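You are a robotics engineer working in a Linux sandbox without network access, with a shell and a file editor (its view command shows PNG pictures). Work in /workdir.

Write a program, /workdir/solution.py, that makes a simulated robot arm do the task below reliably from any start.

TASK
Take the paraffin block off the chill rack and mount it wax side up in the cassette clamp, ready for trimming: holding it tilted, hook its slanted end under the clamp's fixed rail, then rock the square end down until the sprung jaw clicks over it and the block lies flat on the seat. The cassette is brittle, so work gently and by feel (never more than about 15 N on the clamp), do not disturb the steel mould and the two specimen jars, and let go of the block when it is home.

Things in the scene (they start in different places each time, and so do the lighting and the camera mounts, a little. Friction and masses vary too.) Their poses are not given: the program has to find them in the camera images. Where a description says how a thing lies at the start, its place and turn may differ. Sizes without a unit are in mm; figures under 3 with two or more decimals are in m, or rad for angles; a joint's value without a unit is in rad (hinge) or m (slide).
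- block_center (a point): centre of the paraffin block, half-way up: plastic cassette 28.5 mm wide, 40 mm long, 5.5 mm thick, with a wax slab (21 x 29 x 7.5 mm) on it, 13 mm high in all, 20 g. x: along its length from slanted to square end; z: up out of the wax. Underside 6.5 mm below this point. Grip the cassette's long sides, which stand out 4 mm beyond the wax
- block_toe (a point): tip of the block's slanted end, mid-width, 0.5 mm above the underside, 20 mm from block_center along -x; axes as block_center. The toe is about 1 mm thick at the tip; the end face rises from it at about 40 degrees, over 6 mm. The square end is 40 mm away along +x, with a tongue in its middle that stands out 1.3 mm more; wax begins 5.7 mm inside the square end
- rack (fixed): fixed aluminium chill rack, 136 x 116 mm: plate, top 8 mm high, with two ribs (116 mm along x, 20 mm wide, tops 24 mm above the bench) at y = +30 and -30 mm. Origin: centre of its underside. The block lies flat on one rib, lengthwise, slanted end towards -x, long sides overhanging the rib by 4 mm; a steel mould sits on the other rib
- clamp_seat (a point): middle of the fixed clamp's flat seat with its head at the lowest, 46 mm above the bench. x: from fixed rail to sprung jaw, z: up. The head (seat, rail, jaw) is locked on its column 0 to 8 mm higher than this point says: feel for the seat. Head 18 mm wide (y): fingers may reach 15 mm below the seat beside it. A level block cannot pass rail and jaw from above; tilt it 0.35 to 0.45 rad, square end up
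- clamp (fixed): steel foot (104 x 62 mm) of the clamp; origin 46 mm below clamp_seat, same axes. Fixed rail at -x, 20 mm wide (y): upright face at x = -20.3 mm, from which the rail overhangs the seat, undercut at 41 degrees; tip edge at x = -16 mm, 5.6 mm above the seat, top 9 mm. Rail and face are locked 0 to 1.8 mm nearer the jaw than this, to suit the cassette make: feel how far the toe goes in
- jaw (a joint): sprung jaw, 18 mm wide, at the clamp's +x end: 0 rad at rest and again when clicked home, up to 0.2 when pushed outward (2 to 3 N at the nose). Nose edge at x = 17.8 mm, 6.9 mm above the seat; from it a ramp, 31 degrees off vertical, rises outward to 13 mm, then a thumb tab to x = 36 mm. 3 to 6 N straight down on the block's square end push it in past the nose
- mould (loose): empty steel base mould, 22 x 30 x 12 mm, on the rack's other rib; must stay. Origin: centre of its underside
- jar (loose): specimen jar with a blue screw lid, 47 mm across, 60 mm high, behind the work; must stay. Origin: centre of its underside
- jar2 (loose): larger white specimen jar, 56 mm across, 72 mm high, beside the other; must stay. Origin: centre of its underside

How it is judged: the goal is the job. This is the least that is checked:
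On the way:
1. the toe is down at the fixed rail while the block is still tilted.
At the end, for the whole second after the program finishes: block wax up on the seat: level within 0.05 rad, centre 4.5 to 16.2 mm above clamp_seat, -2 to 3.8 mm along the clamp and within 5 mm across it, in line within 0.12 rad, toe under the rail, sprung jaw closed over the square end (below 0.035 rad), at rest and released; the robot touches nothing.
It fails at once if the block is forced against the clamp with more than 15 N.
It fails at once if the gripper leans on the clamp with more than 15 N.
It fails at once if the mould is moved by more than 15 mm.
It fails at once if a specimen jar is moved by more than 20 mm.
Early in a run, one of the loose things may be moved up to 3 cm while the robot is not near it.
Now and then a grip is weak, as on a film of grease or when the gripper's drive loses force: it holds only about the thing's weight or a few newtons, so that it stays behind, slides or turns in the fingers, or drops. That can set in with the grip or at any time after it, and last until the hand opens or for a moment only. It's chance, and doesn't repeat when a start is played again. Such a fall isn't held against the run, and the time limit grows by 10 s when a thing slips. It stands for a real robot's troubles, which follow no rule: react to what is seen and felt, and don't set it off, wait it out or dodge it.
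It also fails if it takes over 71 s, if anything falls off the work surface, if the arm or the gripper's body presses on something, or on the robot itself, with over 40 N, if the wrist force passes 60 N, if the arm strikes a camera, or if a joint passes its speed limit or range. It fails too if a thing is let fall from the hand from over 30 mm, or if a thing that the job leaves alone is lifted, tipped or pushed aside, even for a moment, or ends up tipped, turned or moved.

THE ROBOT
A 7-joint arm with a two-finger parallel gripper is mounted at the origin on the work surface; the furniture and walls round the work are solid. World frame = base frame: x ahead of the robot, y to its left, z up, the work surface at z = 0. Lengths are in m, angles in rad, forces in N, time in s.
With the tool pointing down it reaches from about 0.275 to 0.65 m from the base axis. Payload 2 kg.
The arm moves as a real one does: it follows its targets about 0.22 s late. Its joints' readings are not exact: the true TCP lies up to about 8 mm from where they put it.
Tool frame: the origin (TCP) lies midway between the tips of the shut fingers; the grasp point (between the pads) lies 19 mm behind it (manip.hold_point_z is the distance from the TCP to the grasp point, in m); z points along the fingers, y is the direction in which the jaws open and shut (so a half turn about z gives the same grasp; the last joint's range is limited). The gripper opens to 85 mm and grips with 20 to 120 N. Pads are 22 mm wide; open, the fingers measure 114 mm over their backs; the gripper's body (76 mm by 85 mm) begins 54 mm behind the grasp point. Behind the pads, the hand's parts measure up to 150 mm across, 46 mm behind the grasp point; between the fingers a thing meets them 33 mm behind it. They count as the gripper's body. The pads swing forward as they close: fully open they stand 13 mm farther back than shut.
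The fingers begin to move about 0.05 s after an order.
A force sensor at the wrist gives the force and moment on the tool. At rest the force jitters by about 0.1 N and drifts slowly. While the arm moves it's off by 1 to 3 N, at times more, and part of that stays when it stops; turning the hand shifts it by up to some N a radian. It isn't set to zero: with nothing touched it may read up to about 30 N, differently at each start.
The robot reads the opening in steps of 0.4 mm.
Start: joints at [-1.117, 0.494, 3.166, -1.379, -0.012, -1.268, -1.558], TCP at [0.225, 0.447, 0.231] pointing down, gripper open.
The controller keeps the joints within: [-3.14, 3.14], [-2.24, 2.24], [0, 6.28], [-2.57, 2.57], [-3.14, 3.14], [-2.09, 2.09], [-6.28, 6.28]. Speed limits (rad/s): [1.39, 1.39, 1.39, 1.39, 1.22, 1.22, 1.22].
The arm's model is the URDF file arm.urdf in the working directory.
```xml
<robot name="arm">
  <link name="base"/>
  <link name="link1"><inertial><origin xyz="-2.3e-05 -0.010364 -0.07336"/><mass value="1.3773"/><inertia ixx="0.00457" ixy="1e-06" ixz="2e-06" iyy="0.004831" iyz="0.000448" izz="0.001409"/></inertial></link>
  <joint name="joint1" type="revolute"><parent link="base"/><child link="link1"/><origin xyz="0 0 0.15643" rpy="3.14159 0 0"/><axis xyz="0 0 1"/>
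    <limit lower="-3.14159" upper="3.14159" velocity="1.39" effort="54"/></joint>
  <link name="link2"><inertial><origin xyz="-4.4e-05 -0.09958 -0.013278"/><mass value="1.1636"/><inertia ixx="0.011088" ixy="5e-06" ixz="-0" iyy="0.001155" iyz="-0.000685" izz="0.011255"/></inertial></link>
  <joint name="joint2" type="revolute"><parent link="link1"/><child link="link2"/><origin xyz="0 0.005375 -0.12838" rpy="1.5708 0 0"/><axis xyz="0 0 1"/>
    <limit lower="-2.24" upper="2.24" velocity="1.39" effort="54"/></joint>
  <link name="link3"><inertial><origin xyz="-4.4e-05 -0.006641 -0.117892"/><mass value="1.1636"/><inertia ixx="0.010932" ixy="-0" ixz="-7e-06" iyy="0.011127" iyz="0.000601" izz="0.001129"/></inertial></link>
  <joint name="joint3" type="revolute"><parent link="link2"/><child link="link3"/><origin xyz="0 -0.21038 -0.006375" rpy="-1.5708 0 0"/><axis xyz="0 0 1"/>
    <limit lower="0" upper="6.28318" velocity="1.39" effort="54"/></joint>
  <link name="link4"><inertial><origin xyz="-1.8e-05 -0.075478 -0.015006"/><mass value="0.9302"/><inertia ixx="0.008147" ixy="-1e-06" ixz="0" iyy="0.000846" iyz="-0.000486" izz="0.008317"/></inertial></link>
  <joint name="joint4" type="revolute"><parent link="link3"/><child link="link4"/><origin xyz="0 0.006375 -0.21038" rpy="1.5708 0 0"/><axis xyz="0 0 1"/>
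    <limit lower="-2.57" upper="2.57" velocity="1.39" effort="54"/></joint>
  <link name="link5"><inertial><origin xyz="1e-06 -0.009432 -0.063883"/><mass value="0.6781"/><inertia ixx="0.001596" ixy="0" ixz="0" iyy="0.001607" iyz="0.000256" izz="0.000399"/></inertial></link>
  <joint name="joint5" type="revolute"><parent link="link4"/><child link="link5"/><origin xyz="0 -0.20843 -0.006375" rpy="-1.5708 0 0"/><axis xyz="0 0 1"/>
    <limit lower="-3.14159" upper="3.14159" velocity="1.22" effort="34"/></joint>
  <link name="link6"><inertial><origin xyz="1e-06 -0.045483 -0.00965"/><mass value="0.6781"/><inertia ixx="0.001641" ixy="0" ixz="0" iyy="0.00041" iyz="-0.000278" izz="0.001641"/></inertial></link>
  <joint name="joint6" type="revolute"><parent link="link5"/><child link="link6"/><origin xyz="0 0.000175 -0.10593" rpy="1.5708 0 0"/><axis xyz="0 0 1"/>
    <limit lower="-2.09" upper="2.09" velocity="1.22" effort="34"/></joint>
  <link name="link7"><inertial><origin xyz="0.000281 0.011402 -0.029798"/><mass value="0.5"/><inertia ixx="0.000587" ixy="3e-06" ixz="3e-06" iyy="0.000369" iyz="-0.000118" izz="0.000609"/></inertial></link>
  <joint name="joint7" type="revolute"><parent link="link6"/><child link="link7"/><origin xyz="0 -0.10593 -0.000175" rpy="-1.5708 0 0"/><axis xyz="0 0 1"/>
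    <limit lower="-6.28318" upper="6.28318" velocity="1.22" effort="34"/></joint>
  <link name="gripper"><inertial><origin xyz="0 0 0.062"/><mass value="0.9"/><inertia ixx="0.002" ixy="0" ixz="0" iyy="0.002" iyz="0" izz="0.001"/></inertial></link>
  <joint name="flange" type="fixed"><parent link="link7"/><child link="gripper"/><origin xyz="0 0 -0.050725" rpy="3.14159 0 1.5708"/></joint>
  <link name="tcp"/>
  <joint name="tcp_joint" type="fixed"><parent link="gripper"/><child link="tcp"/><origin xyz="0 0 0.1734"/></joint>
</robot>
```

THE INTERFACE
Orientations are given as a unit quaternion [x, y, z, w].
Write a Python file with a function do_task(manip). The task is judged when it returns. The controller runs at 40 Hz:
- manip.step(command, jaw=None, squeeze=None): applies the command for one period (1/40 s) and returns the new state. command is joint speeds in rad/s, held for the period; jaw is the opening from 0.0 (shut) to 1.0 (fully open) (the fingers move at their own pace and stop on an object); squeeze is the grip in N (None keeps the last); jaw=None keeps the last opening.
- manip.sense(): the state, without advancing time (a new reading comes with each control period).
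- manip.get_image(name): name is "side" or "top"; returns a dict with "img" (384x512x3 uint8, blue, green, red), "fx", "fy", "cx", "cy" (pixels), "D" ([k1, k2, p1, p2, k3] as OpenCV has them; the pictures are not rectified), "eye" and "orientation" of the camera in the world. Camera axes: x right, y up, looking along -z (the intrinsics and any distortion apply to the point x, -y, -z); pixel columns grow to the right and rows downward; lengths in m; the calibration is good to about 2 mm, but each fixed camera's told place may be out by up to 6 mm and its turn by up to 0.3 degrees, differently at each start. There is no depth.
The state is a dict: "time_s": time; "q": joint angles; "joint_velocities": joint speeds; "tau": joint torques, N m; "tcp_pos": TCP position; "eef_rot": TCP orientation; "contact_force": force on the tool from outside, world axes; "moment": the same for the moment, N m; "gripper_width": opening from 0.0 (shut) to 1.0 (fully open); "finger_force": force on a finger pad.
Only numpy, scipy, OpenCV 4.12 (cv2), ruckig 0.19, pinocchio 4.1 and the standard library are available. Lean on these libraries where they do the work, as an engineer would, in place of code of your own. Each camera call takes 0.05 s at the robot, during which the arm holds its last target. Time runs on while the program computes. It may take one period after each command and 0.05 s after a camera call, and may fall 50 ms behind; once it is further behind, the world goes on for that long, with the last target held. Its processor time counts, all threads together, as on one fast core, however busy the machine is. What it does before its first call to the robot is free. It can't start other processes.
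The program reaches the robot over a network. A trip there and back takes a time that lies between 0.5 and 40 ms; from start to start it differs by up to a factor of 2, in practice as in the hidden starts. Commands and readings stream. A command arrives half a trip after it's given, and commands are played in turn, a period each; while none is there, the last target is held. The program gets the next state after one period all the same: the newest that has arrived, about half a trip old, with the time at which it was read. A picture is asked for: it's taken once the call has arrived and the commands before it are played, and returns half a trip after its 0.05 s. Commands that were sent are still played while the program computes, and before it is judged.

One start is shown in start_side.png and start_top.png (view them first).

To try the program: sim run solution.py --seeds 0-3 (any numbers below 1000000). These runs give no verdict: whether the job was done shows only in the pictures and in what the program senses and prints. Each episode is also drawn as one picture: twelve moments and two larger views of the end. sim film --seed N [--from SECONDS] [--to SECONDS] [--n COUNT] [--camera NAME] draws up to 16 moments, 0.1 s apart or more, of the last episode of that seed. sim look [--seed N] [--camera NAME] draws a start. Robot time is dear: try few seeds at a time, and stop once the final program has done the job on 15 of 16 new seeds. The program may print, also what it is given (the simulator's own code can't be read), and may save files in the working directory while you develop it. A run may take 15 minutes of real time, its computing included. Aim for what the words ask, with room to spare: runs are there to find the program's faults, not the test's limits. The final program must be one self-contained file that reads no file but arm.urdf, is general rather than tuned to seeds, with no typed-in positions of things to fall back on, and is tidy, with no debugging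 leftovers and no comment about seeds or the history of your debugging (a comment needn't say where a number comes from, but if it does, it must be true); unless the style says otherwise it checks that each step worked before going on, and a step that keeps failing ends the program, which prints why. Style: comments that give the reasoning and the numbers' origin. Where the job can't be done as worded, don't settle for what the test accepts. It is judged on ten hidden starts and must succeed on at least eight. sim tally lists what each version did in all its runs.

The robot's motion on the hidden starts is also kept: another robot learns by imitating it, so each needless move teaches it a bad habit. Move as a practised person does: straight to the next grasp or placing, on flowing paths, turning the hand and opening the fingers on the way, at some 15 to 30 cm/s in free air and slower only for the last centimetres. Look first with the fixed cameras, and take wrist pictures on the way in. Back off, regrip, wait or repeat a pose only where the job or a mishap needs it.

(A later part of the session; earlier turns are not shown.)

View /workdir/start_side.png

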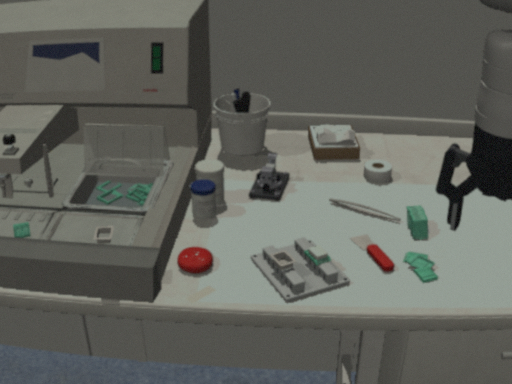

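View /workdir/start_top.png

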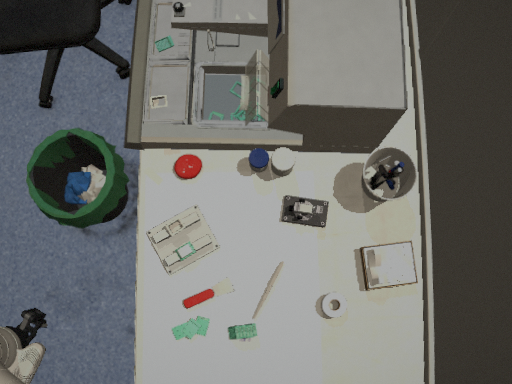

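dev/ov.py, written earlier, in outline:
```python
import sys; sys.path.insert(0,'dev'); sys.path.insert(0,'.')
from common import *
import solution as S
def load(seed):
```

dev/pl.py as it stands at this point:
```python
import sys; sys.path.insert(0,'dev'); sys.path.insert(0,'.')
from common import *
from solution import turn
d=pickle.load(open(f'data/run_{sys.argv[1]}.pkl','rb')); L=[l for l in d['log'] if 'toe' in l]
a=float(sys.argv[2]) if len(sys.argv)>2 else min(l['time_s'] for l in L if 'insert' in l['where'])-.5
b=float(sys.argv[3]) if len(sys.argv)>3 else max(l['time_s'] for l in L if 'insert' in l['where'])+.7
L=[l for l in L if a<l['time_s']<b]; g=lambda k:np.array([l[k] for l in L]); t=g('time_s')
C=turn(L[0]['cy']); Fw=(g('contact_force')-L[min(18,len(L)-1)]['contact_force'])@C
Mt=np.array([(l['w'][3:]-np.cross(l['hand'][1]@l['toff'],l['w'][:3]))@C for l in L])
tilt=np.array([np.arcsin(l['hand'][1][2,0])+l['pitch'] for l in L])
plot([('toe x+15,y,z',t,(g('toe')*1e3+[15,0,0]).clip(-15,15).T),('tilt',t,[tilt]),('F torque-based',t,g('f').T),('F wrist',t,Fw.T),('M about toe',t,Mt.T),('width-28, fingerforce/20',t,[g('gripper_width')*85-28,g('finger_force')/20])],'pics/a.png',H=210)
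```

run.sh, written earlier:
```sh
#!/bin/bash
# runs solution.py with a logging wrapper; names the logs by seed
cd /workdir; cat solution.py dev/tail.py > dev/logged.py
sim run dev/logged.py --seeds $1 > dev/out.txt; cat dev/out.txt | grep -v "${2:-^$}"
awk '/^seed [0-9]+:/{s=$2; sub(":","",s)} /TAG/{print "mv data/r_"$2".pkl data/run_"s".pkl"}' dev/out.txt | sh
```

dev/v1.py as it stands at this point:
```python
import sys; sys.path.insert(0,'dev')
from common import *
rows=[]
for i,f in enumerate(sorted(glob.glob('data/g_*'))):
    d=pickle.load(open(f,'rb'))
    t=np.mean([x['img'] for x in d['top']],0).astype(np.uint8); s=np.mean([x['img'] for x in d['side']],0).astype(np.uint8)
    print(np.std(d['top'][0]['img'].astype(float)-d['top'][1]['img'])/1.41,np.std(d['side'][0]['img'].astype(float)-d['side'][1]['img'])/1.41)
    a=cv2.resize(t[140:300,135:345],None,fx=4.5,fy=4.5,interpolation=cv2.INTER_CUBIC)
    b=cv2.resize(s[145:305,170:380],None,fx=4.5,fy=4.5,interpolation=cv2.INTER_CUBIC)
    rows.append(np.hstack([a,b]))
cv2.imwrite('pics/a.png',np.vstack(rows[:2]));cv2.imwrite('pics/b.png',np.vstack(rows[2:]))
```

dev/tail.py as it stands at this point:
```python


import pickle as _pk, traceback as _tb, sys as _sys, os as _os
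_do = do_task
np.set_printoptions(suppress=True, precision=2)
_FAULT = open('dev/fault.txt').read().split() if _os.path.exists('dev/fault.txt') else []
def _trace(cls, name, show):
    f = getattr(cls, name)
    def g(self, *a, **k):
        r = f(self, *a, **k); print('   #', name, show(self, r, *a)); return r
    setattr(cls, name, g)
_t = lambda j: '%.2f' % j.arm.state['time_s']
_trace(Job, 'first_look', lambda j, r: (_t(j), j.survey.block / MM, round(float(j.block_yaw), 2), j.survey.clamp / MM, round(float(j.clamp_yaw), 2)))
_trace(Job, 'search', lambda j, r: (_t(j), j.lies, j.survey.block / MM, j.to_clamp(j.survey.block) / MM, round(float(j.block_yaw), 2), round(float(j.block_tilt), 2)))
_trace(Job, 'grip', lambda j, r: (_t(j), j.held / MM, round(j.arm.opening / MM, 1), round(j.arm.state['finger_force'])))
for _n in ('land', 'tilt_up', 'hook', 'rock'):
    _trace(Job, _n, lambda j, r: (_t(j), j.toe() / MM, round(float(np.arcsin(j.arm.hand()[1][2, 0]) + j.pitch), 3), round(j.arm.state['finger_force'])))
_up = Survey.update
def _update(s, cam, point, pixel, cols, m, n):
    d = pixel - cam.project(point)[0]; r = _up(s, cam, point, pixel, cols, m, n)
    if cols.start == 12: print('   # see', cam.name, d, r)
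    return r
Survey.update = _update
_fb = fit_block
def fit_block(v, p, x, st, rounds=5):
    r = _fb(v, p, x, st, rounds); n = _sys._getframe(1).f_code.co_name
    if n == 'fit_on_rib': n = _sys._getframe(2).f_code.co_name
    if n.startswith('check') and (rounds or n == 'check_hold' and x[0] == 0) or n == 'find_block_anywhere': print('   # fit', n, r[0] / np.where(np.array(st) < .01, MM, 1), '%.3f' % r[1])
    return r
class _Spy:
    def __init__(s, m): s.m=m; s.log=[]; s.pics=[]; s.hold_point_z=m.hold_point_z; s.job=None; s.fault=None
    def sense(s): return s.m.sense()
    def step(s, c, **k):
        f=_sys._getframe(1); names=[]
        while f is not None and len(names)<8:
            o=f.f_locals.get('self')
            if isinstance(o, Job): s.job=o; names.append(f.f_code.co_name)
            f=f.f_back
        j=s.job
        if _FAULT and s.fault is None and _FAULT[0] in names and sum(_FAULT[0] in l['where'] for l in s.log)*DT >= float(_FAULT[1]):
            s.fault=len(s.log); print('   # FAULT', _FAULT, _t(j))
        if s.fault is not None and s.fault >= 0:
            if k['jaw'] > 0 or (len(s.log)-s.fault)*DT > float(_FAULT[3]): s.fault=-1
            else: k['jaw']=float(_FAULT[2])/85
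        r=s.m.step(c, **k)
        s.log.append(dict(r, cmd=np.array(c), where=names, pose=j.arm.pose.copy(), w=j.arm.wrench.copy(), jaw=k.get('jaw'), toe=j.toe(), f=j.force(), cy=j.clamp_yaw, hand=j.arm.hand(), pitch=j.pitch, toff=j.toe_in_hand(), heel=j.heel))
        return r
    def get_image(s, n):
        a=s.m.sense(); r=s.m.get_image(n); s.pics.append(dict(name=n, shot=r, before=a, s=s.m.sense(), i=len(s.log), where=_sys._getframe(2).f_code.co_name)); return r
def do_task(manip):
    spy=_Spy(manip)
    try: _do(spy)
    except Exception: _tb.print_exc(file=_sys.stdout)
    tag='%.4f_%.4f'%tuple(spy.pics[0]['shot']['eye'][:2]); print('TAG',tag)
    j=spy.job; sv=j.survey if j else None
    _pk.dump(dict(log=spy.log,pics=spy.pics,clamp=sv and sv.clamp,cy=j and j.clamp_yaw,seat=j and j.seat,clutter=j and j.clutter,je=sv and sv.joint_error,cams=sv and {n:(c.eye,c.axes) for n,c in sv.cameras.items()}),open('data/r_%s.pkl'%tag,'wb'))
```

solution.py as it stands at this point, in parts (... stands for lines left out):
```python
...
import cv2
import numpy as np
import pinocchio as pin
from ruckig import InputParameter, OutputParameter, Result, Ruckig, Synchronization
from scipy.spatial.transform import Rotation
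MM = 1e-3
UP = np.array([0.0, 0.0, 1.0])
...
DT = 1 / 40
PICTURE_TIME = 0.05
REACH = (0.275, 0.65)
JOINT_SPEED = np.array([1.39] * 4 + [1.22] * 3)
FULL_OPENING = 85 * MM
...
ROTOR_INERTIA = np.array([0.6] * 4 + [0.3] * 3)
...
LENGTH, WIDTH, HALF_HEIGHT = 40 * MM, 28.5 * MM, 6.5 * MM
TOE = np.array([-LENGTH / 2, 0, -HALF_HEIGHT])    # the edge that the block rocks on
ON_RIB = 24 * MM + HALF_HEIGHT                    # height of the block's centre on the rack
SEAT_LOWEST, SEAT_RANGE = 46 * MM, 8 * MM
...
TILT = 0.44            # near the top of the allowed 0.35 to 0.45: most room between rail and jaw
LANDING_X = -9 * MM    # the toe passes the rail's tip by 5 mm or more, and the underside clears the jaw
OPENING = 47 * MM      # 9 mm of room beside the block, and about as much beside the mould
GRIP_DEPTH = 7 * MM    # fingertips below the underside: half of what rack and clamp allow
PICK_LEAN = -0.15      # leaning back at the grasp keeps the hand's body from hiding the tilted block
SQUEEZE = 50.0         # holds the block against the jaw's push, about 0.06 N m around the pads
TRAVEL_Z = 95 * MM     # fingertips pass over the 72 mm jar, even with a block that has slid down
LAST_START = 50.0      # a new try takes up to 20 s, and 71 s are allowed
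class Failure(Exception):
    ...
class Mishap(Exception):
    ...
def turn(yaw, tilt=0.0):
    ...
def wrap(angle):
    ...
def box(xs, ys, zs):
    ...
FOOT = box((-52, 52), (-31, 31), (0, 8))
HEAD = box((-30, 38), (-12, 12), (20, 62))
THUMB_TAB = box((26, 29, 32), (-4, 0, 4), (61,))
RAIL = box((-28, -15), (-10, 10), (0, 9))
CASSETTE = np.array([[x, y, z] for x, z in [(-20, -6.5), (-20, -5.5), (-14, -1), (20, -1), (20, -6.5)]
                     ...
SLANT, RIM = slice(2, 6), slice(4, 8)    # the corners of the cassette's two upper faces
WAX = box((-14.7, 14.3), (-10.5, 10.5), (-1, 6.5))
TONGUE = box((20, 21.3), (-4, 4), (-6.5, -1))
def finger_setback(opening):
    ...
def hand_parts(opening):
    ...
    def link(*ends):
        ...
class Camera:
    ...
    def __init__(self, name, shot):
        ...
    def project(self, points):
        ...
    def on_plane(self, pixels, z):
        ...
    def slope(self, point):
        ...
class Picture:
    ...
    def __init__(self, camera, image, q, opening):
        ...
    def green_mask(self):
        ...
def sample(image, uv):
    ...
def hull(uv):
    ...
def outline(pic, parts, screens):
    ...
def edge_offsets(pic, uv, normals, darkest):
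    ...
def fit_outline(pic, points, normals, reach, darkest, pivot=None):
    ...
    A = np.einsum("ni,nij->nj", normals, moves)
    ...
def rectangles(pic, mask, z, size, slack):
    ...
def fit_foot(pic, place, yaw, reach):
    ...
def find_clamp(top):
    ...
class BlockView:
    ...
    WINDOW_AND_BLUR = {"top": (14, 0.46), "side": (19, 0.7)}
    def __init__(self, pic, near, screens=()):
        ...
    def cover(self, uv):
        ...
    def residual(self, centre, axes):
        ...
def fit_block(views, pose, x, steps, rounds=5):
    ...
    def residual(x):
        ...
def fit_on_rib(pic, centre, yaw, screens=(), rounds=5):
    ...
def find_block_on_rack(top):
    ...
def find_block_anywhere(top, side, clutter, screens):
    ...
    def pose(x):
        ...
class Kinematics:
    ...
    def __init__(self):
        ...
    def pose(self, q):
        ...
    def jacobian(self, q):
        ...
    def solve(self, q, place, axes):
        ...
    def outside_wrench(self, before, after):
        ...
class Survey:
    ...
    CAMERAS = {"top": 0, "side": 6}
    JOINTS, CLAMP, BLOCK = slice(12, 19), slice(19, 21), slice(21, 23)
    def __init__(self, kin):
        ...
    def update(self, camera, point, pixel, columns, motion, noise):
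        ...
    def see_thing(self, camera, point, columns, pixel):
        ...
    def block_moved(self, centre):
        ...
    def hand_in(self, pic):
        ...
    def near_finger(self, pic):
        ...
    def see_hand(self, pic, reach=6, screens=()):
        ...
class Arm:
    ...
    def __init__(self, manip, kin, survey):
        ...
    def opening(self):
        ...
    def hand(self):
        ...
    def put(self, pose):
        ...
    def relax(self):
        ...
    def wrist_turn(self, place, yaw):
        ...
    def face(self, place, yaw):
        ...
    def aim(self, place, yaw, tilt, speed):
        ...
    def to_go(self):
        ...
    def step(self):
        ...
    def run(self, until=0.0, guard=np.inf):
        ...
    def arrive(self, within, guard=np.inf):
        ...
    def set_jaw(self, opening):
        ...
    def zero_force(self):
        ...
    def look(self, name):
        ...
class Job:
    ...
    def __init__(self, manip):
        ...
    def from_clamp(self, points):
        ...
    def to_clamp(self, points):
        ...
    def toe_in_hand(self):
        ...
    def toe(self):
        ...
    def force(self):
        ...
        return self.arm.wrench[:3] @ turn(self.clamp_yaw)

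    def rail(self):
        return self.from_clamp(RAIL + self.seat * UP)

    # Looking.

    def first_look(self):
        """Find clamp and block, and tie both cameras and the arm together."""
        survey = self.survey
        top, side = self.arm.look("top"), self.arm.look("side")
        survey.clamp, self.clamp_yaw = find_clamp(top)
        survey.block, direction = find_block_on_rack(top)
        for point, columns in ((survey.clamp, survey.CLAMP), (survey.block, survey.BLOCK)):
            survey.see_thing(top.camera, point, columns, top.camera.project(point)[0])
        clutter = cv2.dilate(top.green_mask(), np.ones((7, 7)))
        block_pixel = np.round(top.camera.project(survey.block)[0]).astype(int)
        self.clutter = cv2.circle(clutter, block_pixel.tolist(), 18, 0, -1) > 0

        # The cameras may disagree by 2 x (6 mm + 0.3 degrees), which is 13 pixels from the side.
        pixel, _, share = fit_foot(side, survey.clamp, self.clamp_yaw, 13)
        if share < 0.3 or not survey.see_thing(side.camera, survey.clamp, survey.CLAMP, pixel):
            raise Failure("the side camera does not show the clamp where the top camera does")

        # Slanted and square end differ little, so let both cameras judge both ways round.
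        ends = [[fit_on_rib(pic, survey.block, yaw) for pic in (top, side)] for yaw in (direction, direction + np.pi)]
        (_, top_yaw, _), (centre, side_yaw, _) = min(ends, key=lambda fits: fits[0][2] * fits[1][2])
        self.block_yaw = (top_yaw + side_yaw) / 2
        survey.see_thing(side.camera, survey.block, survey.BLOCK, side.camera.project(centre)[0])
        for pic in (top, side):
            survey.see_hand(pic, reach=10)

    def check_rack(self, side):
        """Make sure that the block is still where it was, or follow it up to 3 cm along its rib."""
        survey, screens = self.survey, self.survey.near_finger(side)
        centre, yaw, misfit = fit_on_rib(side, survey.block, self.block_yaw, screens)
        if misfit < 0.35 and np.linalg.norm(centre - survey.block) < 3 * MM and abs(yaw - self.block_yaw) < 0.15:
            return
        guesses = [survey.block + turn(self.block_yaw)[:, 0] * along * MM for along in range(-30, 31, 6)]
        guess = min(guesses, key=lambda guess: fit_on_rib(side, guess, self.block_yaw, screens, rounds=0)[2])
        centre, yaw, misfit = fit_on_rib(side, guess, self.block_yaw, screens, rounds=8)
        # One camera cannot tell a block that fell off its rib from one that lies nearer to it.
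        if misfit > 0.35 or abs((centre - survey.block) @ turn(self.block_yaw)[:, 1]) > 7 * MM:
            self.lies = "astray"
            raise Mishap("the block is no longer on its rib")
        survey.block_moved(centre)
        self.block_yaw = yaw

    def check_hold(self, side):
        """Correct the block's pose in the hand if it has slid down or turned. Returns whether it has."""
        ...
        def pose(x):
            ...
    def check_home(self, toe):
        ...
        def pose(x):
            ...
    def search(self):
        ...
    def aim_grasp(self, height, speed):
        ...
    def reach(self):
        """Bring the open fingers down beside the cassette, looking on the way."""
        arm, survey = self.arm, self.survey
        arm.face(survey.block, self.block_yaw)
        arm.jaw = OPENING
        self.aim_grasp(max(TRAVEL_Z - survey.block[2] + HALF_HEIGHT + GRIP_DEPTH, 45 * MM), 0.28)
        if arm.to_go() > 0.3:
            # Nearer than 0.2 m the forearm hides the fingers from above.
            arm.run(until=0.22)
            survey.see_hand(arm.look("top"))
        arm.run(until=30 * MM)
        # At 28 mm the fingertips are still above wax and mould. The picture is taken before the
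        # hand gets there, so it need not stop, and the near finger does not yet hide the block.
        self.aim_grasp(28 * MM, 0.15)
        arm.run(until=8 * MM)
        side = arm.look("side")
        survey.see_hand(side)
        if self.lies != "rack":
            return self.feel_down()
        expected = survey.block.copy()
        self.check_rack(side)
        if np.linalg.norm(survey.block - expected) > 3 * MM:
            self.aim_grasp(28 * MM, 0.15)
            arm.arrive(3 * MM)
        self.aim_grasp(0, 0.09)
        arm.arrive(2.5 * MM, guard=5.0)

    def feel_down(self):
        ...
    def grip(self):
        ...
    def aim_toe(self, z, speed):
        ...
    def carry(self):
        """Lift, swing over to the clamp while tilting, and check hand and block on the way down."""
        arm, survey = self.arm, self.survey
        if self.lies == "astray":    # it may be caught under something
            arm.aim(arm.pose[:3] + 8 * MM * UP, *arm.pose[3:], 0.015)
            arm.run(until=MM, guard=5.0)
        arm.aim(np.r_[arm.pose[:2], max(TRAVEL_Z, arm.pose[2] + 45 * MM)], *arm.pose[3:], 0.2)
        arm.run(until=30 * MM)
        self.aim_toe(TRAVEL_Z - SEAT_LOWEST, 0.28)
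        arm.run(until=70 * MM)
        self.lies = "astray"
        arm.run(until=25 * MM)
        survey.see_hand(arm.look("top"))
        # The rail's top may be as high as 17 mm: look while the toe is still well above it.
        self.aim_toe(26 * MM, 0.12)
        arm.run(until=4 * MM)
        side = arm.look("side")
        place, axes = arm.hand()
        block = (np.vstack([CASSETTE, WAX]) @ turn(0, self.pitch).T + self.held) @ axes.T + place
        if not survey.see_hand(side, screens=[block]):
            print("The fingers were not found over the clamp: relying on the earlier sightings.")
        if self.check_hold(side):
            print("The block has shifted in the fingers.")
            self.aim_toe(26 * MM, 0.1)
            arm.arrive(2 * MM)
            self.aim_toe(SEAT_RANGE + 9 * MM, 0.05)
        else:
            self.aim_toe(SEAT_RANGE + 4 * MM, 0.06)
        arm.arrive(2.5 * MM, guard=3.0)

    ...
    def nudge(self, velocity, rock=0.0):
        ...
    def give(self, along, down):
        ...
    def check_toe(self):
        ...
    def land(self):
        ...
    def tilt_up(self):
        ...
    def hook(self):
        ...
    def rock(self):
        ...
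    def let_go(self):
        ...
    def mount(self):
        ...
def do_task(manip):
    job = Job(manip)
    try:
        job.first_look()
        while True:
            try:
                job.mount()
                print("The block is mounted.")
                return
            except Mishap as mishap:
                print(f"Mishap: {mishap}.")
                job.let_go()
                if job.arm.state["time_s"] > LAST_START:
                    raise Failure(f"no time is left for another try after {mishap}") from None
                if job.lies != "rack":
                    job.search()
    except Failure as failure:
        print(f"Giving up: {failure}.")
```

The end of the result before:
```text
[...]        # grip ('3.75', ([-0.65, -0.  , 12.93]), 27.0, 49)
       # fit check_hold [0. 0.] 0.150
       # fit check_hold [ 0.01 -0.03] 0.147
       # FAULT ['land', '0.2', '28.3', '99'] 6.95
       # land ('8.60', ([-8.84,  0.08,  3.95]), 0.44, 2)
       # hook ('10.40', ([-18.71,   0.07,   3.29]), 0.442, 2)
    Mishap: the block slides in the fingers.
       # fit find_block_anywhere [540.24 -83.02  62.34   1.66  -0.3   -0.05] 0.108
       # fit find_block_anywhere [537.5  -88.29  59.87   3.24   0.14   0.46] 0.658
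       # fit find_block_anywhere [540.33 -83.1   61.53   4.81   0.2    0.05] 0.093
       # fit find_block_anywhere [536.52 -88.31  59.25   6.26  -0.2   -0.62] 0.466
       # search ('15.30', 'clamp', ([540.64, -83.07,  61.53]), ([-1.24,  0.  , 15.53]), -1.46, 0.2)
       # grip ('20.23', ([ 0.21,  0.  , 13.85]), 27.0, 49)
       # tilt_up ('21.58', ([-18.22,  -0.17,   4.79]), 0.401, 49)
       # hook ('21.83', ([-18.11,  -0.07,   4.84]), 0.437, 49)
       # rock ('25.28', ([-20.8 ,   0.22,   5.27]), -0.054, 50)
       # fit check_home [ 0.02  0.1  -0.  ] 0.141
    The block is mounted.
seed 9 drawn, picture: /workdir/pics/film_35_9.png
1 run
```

```bash
cd /workdir; export OMP_NUM_THREADS=1; rm dev/fault.txt; cat > dev/ho.py <<'E'
import sys; sys.path.insert(0,'dev'); sys.path.insert(0,'.')
from ov import *
rows=[]
for s in sys.argv[1:]:
    d,sv,P=load(s); T=[]
    for pic in [p for p in P if p.raw['where'] in('reach','carry','first_look')][1:]:
        f,b=sv.hand_in(pic); pts,n=S.outline(pic,f,b); x,fo=S.fit_outline(pic,pts,n,6,.55); uv=pic.camera.project(pts)+x
        o,w=S.edge_offsets(pic,uv,n,.55); c,m=crop(pic,pts.mean(0),44,4,0)
        for p,oo,ww in zip(uv,o,w): cv2.circle(c,m(p),1,(0,0,255) if ww<.1 else (0,255,0) if abs(oo)<.6 else (0,255,255) if oo>0 else (255,100,0),-1)
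        cv2.putText(c,'%s %s %d/%d'%(s,x.round(1),fo.sum(),len(fo)),(5,20),0,.6,(0,0,255),2); T.append(c)
    rows.append(np.hstack(T[:3]+T[-2:]))
cv2.imwrite('pics/b.png',np.vstack(rows))
E
python3 dev/ho.py 8 9 10
```

View /workdir/pics/b.png

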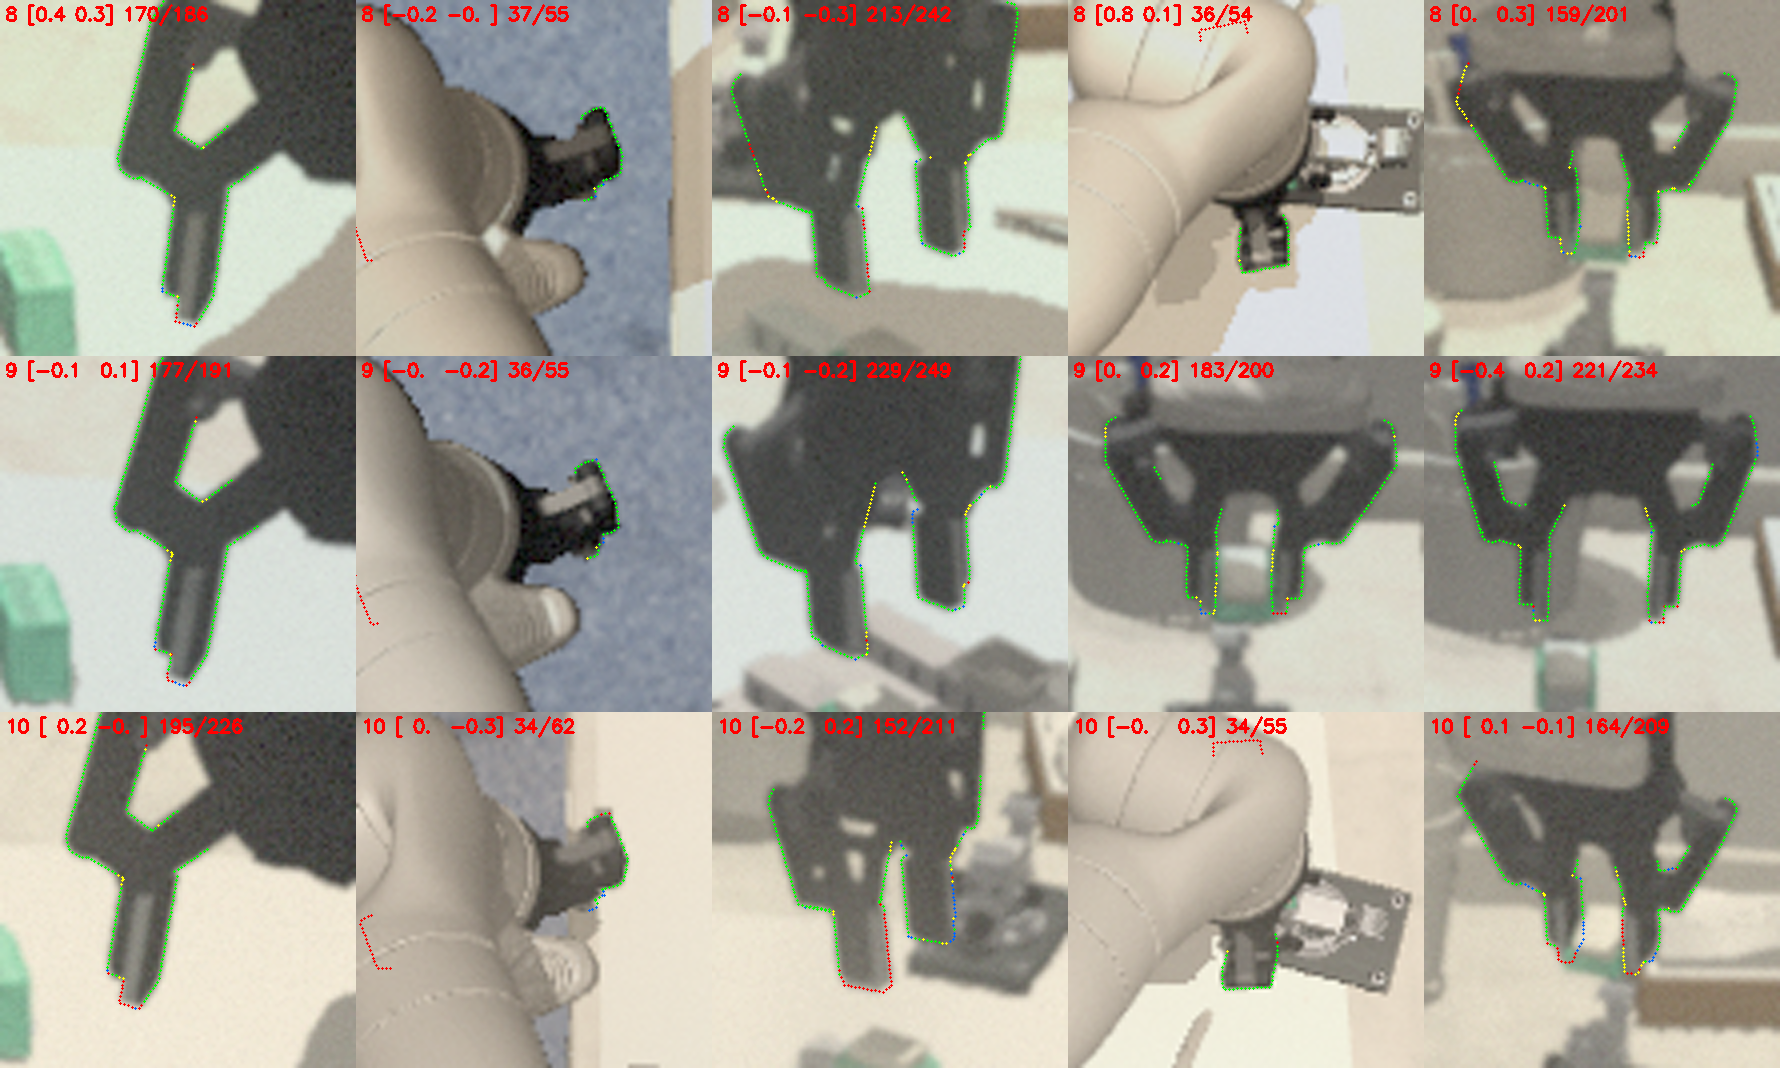

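```bash
cd /workdir; python3 - <<'E'
s=open('solution.py').read()
s=s.replace("""        if self.lies != "rack":
            return self.feel_down()
        expected = survey.block.copy()
        self.check_rack(side)
        if np.linalg.norm(survey.block - expected) > 3 * MM:
            self.aim_grasp(28 * MM, 0.15)
            arm.arrive(3 * MM)
""","""        if self.lies == "astray":
            return self.feel_down()
        if self.lies == "rack" and self.follow_on_rack(side):
            self.aim_grasp(28 * MM, 0.15)
            arm.arrive(3 * MM)
""")
s=s.replace("def check_rack(self, side):\n        \"\"\"Make sure that the block is still where it was, or follow it up to 3 cm along its rib.\"\"\"","def follow_on_rack(self, side):\n        \"\"\"Check that the block is still on its rib, up to 3 cm further along. Returns whether it has moved.\"\"\"")
s=s.replace("""abs(yaw - self.block_yaw) < 0.15:
            return
""","""abs(yaw - self.block_yaw) < 0.15:
            return False
""").replace("""        self.block_yaw = yaw

    def check_hold""","""        self.block_yaw = yaw
        return True

    def check_hold""")
open('solution.py','w').write(s)
E
sed -i "s/n.startswith('check')/n.startswith(('check','follow'))/" dev/tail.py
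echo "carry 1.35 29.5 0.25" > dev/fault.txt; dev/run.sh 11-12 "# see"; echo "carry 0.65 29.5 0.25" > dev/fault.txt; dev/run.sh 13 "# see"; echo "carry 2.2 29.5 0.25" > dev/fault.txt; dev/run.sh 14 "# see"
```

```text
seed 11: ran (25.29 s, 0.18 s of it while the program computed)
  peaks : {'wrist_N': 4.53, 'joint_speed': 0.78}
       # first_look ('0.10', ([490.59,  78.48,  30.5 ]), 4.59, ([ 517.54, -118.56,    0.  ]), -1.87)
       # fit follow_on_rack [491.93  79.29   4.6 ] 0.056
       # grip ('3.80', ([-0.52, -0.  , 12.98]), 27.0, 49)
       # FAULT ['carry', '1.35', '29.5', '0.25'] 5.15
    Mishap: the block slipped out of the fingers.
       # fit find_block_anywhere [507.19 -33.69   6.69   1.59   0.    -0.03] 0.115
       # fit find_block_anywhere [511.01 -28.68   1.98   3.27  -0.04  -0.32] 0.500
       # fit find_block_anywhere [507.4  -33.6    5.56   4.73  -0.03   0.02] 0.077
       # fit find_block_anywhere [503.09 -29.44   2.5    6.34  -0.14   0.3 ] 0.446
       # search ('7.81', 'astray', ([507.4 , -33.6 ,   5.56]), ([-77.3 , -35.39, -40.44]), -1.55, -0.03)
       # grip ('12.77', ([ 0.09, -0.  ,  3.19]), 26.3, 50)
       # fit check_hold [0. 0.] 0.092
       # fit check_hold [ 2.78 -0.25] 0.078
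       # land ('18.02', ([-8.97, -0.03,  3.95]), 0.44, 50)
       # hook ('19.79', ([-18.07,   0.01,   4.04]), 0.442, 49)
       # rock ('22.99', ([-21.62,   0.14,   4.21]), -0.04, 50)
       # fit check_home [-0.1   0.02  0.07] 0.239
    The block is mounted.
seed 12: ran (39.53 s, 0.68 s of it while the program computed)
  peaks : {'wrist_N': 11.18, 'joint_speed': 0.73}
       # first_look ('0.10', ([527.23, 187.16,  30.5 ]), 5.79, ([ 535.76, -129.36,    0.  ]), -1.48)
       # fit follow_on_rack [528.26 187.74   5.81] 0.051
       # grip ('3.62', ([-0.69, -0.  , 12.95]), 27.0, 49)
    Mishap: the block slipped out of the fingers.
       # fit follow_on_rack [527.44 186.99   5.79] 0.053
       # grip ('6.30', ([-0.67, -0.  , 12.97]), 27.0, 49)
       # FAULT ['carry', '1.35', '29.5', '0.25'] 7.05
    Mishap: the block slipped out of the fingers.
       # fit follow_on_rack [536.25 192.56   5.86] 0.094
       # fit follow_on_rack [537.67 191.86   5.84] 0.052
    Mishap: the block is no longer on its rib.
       # fit find_block_anywhere [538.09 191.31  30.79   2.68  -0.06  -0.01] 0.079
       # fit find_block_anywhere [536.79 197.97  26.8    4.23  -0.11  -0.21] 0.569
       # fit find_block_anywhere [537.85 191.4   30.24   5.82  -0.01   0.01] 0.063
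       # fit find_block_anywhere [534.16 197.52  34.4    7.47   0.25  -0.07] 0.504
       # search ('13.08', 'astray', ([537.85, 191.4 ,  30.24]), ([-318.9 ,   28.9 ,  -15.76]), -0.47, -0.01)
       # grip ('18.57', ([-0.13,  0.  , 13.82]), 27.0, 50)
    Mishap: the hand met something in its way.
       # fit find_block_anywhere [535.82 187.9   30.83   2.63  -0.06   0.01] 0.070
       # fit find_block_anywhere [534.7  186.09  21.89   4.22  -0.08  -0.1 ] 0.701
       # fit find_block_anywhere [535.7  188.04  30.2    5.77  -0.01  -0.02] 0.053
       # fit find_block_anywhere [532.64 194.21  34.2    7.36   0.27  -0.08] 0.485
       # search ('21.42', 'astray', ([535.7 , 188.04,  30.2 ]), ([-315.75,   26.5 ,  -15.8 ]), -0.52, -0.01)
       # grip ('26.76', ([-0.07, -0.  , 13.62]), 27.0, 49)
       # fit check_hold [0. 0.] 0.207
       # fit check_hold [-0.07 -0.07] 0.190
       # land ('32.86', ([-8.97, -0.  ,  0.88]), 0.44, 49)
       # hook ('34.36', ([-16.54,  -0.04,   1.  ]), 0.442, 49)
       # rock ('37.16', ([-19.55,   0.38,   1.41]), -0.015, 50)
       # fit check_home [-0.27  1.44 -0.02] 0.219
    The block is mounted.
seed 11 drawn, picture: /workdir/pics/film_37_11.png
seed 12 drawn, picture: /workdir/pics/film_37_12.png
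2 run
seed 13: ran (53.73 s, 1.51 s of it while the program computed)
  peaks : {'wrist_N': 11.55, 'joint_speed': 0.54}
       # first_look ('0.10', ([510.18, 143.51,  30.5 ]), 5.57, ([519.99, -76.27,   0.  ]), -1.42)
       # fit follow_on_rack [510.84 144.04   5.57] 0.053
       # grip ('3.78', ([-0.69, -0.  , 12.94]), 27.0, 49)
       # FAULT ['carry', '0.65', '29.5', '0.25'] 4.43
    Mishap: the block slipped out of the fingers.
       # fit follow_on_rack [511.24 142.7    5.55] 0.054
       # grip ('9.21', ([-0.69, -0.  , 12.95]), 27.0, 49)
       # fit check_hold [0. 0.] 0.318
       # fit check_hold [-1.89 -0.05] 0.200
    Mishap: the block slides in the fingers.
       # fit find_block_anywhere [522.4  -83.79  62.25   1.7   -0.6   -0.03] 0.119
       # fit find_block_anywhere [527.33 -88.37  56.78   3.37  -0.19   0.68] 0.526
       # fit find_block_anywhere [522.37 -83.2   61.75   4.85   0.44   0.03] 0.095
       # fit find_block_anywhere [518.76 -89.95  57.53   6.37  -0.13  -0.74] 0.473
       # search ('18.07', 'clamp', ([522.8 , -83.14,  61.75]), ([ 7.32,  0.  , 15.75]), -1.42, 0.44)
       # grip ('20.77', ([-0.6,  0. , 13.1]), 27.0, 49)
       # tilt_up ('20.85', ([-8.07, -0.13,  1.38]), 0.438, 49)
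       # hook ('22.12', ([-13.23,   0.68,   1.14]), 0.443, 49)
    Mishap: the jaw did not click over the block.
       # fit find_block_anywhere [311.93 153.61  18.     1.45   0.     0.  ] 1.000
       # fit find_block_anywhere [311.93 153.61  18.     3.02   0.     0.  ] 1.000
       # fit find_block_anywhere [311.93 153.61  18.     4.59   0.     0.  ] 1.000
       # fit find_block_anywhere [311.93 153.61  18.     6.16   0.     0.  ] 1.000
       # fit find_block_anywhere [523.05 -78.86  61.94   1.71  -0.46  -0.03] 0.111
       # fit find_block_anywhere [523.63 -82.97  74.26   3.17   0.46   0.5 ] 0.675
       # fit find_block_anywhere [523.08 -78.76  61.14   4.86   0.35   0.02] 0.091
       # fit find_block_anywhere [519.25 -85.42  57.34   6.36  -0.16  -0.74] 0.453
       # search ('25.50', 'clamp', ([522.2 , -78.89,  61.14]), ([ 2.99, -0.  , 15.14]), -1.42, 0.35)
       # grip ('28.21', ([-0.26,  0.  , 13.11]), 27.0, 49)
       # tilt_up ('28.83', ([-13.52,  -0.11,   2.01]), 0.401, 49)
       # hook ('29.06', ([-13.65,  -0.07,   2.1 ]), 0.434, 49)
    Mishap: the jaw did not click over the block.
       # fit find_block_anywhere [522.23 -78.85  62.11   1.71  -0.44  -0.01] 0.109
       # fit find_block_anywhere [522.88 -83.68  64.69   3.16   0.67   0.52] 0.668
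       # fit find_block_anywhere [522.26 -78.91  61.3    4.86   0.34   0.01] 0.090
       # fit find_block_anywhere [518.49 -85.06  57.74   6.36  -0.13  -0.69] 0.497
       # search ('32.58', 'clamp', ([522.22, -78.92,  61.3 ]), ([ 3.01,  0.  , 15.3 ]), -1.42, 0.34)
       # grip ('35.26', ([-0.21,  0.  , 13.11]), 27.0, 49)
       # tilt_up ('35.93', ([-13.61,  -0.14,   2.34]), 0.402, 49)
       # hook ('36.18', ([-13.76,  -0.05,   2.43]), 0.437, 49)
    Mishap: the jaw did not click over the block.
       # fit find_block_anywhere [522.18 -78.83  62.08   1.71  -0.43  -0.01] 0.116
       # fit find_block_anywhere [522.75 -83.73  65.02   3.17   0.66   0.51] 0.664
       # fit find_block_anywhere [522.19 -78.87  61.29   4.86   0.33   0.01] 0.098
       # fit find_block_anywhere [518.36 -84.59  58.11   6.33  -0.16  -0.68] 0.497
       # search ('39.76', 'clamp', ([522.21, -78.87,  61.29]), ([ 2.96, -0.  , 15.29]), -1.42, 0.33)
       # grip ('42.35', ([-0.18,  0.  , 13.11]), 27.0, 49)
       # tilt_up ('43.08', ([-13.81,  -0.16,   2.46]), 0.403, 49)
       # hook ('43.30', ([-13.93,  -0.09,   2.55]), 0.437, 49)
    Mishap: the jaw did not click over the block.
       # fit find_block_anywhere [522.13 -78.6   62.15   1.71  -0.42  -0.  ] 0.120
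       # fit find_block_anywhere [523.4  -83.25  66.78   3.2    0.55   0.52] 0.665
       # fit find_block_anywhere [522.14 -78.64  61.46   4.86   0.33  -0.  ] 0.101
       # fit find_block_anywhere [518.3  -84.49  58.43   6.35  -0.2   -0.68] 0.511
       # search ('46.90', 'clamp', ([522.19, -78.64,  61.46]), ([ 2.71,  0.  , 15.46]), -1.42, 0.33)
       # grip ('49.55', ([-0.16,  0.  , 13.11]), 27.0, 49)
       # tilt_up ('50.27', ([-13.67,  -0.11,   2.09]), 0.4, 23)
       # hook ('50.60', ([-14.2 ,   0.16,   1.72]), 0.438, 23)
    Mishap: the jaw did not click over the block.
    Giving up: no time is left for another try after the jaw did not click over the block.
seed 13 drawn, picture: /workdir/pics/film_38_13.png
1 run
seed 14: ran (26.48 s, 0.45 s of it while the program computed)
  peaks : {'wrist_N': 5.74, 'joint_speed': 0.51}
       # first_look ('0.10', ([431.1 , 190.27,  30.5 ]), 5.2, ([ 445.13, -147.73,    0.  ]), -1.68)
       # fit follow_on_rack [431.86 191.64   5.19] 0.051
       # grip ('4.03', ([-0.64, -0.  , 12.94]), 27.0, 49)
       # FAULT ['carry', '2.2', '29.5', '0.25'] 6.28
       # fit check_hold [0. 0.] 1.000
       # fit check_hold [0. 0.] 1.000
    Mishap: the block slipped out of the fingers.
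       # fit find_block_anywhere [ 442.41 -146.76   60.51    1.45    0.2    -0.02] 0.318
       # fit find_block_anywhere [ 440.21 -133.16   68.93    3.08    0.05   -0.11] 0.800
       # fit find_block_anywhere [ 442.6  -146.39   59.34    4.6    -0.27    0.02] 0.306
       # fit find_block_anywhere [ 438.24 -142.28   61.69    6.07   -0.21    0.16] 0.642
       # search ('8.65', 'astray', ([ 442.6 , -146.39,   59.34]), ([-1.48, -4.83, 13.34]), -1.68, -0.27)
       # grip ('13.43', ([ 0.99, -0.  , 13.67]), 27.0, 49)
       # fit check_hold [0. 0.] 0.286
       # fit check_hold [ 2.65 -0.01] 0.135
    The block has shifted in the fingers.
       # land ('20.68', ([-8.91,  0.02,  2.16]), 0.44, 50)
       # hook ('22.16', ([-16.63,  -0.01,   1.3 ]), 0.442, 50)
       # rock ('24.08', ([-19.25,   0.55,   1.3 ]), 0.063, 51)
       # fit check_home [ 0.36  1.61 -0.  ] 0.167
    The block is mounted.
seed 14 drawn, picture: /workdir/pics/film_39_14.png
1 run
```

```bash
cd /workdir; rm dev/fault.txt; python3 dev/pl.py 13 3.5 25; sim film --seed 13 --from 4 --to 24 --n 16
```

View /workdir/pics/a.png

```bash
cd /workdir; cat > dev/all.py <<'E'
import sys; sys.path.insert(0,'dev'); sys.path.insert(0,'.')
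from ov import *
d,sv,P=load(sys.argv[1]); T=[]; b=np.array(eval(sys.argv[2]))*1e-3
for pic in P:
    w=pic.raw['where']
    if pic.camera.name=='top' and w in('reach','carry'): continue
    pt=sv.clamp+[0,0,.06]
    if w=='first_look' or w=='reach' and np.linalg.norm(sv.kin.pose(pic.q)[0][:2]-sv.clamp[:2])>.05: pt=b
    if w=='carry': pt=pt+[0,0,.02]
    c,_=crop(pic,pt,25,7,0); cv2.putText(c,'%s %.1f'%(w,pic.raw['s']['time_s']),(5,20),0,.6,(0,255,255),2); T.append(c)
T=(T+[T[0]*0]*15)[:15]
cv2.imwrite('pics/b.png',np.vstack([np.hstack(T[i*5:i*5+5]) for i in range(3)]))
E
python3 dev/all.py 13 "[510,143,30]"
```

View /workdir/pics/b.png

```text
picture: /workdir/pics/part_0_13.png
```

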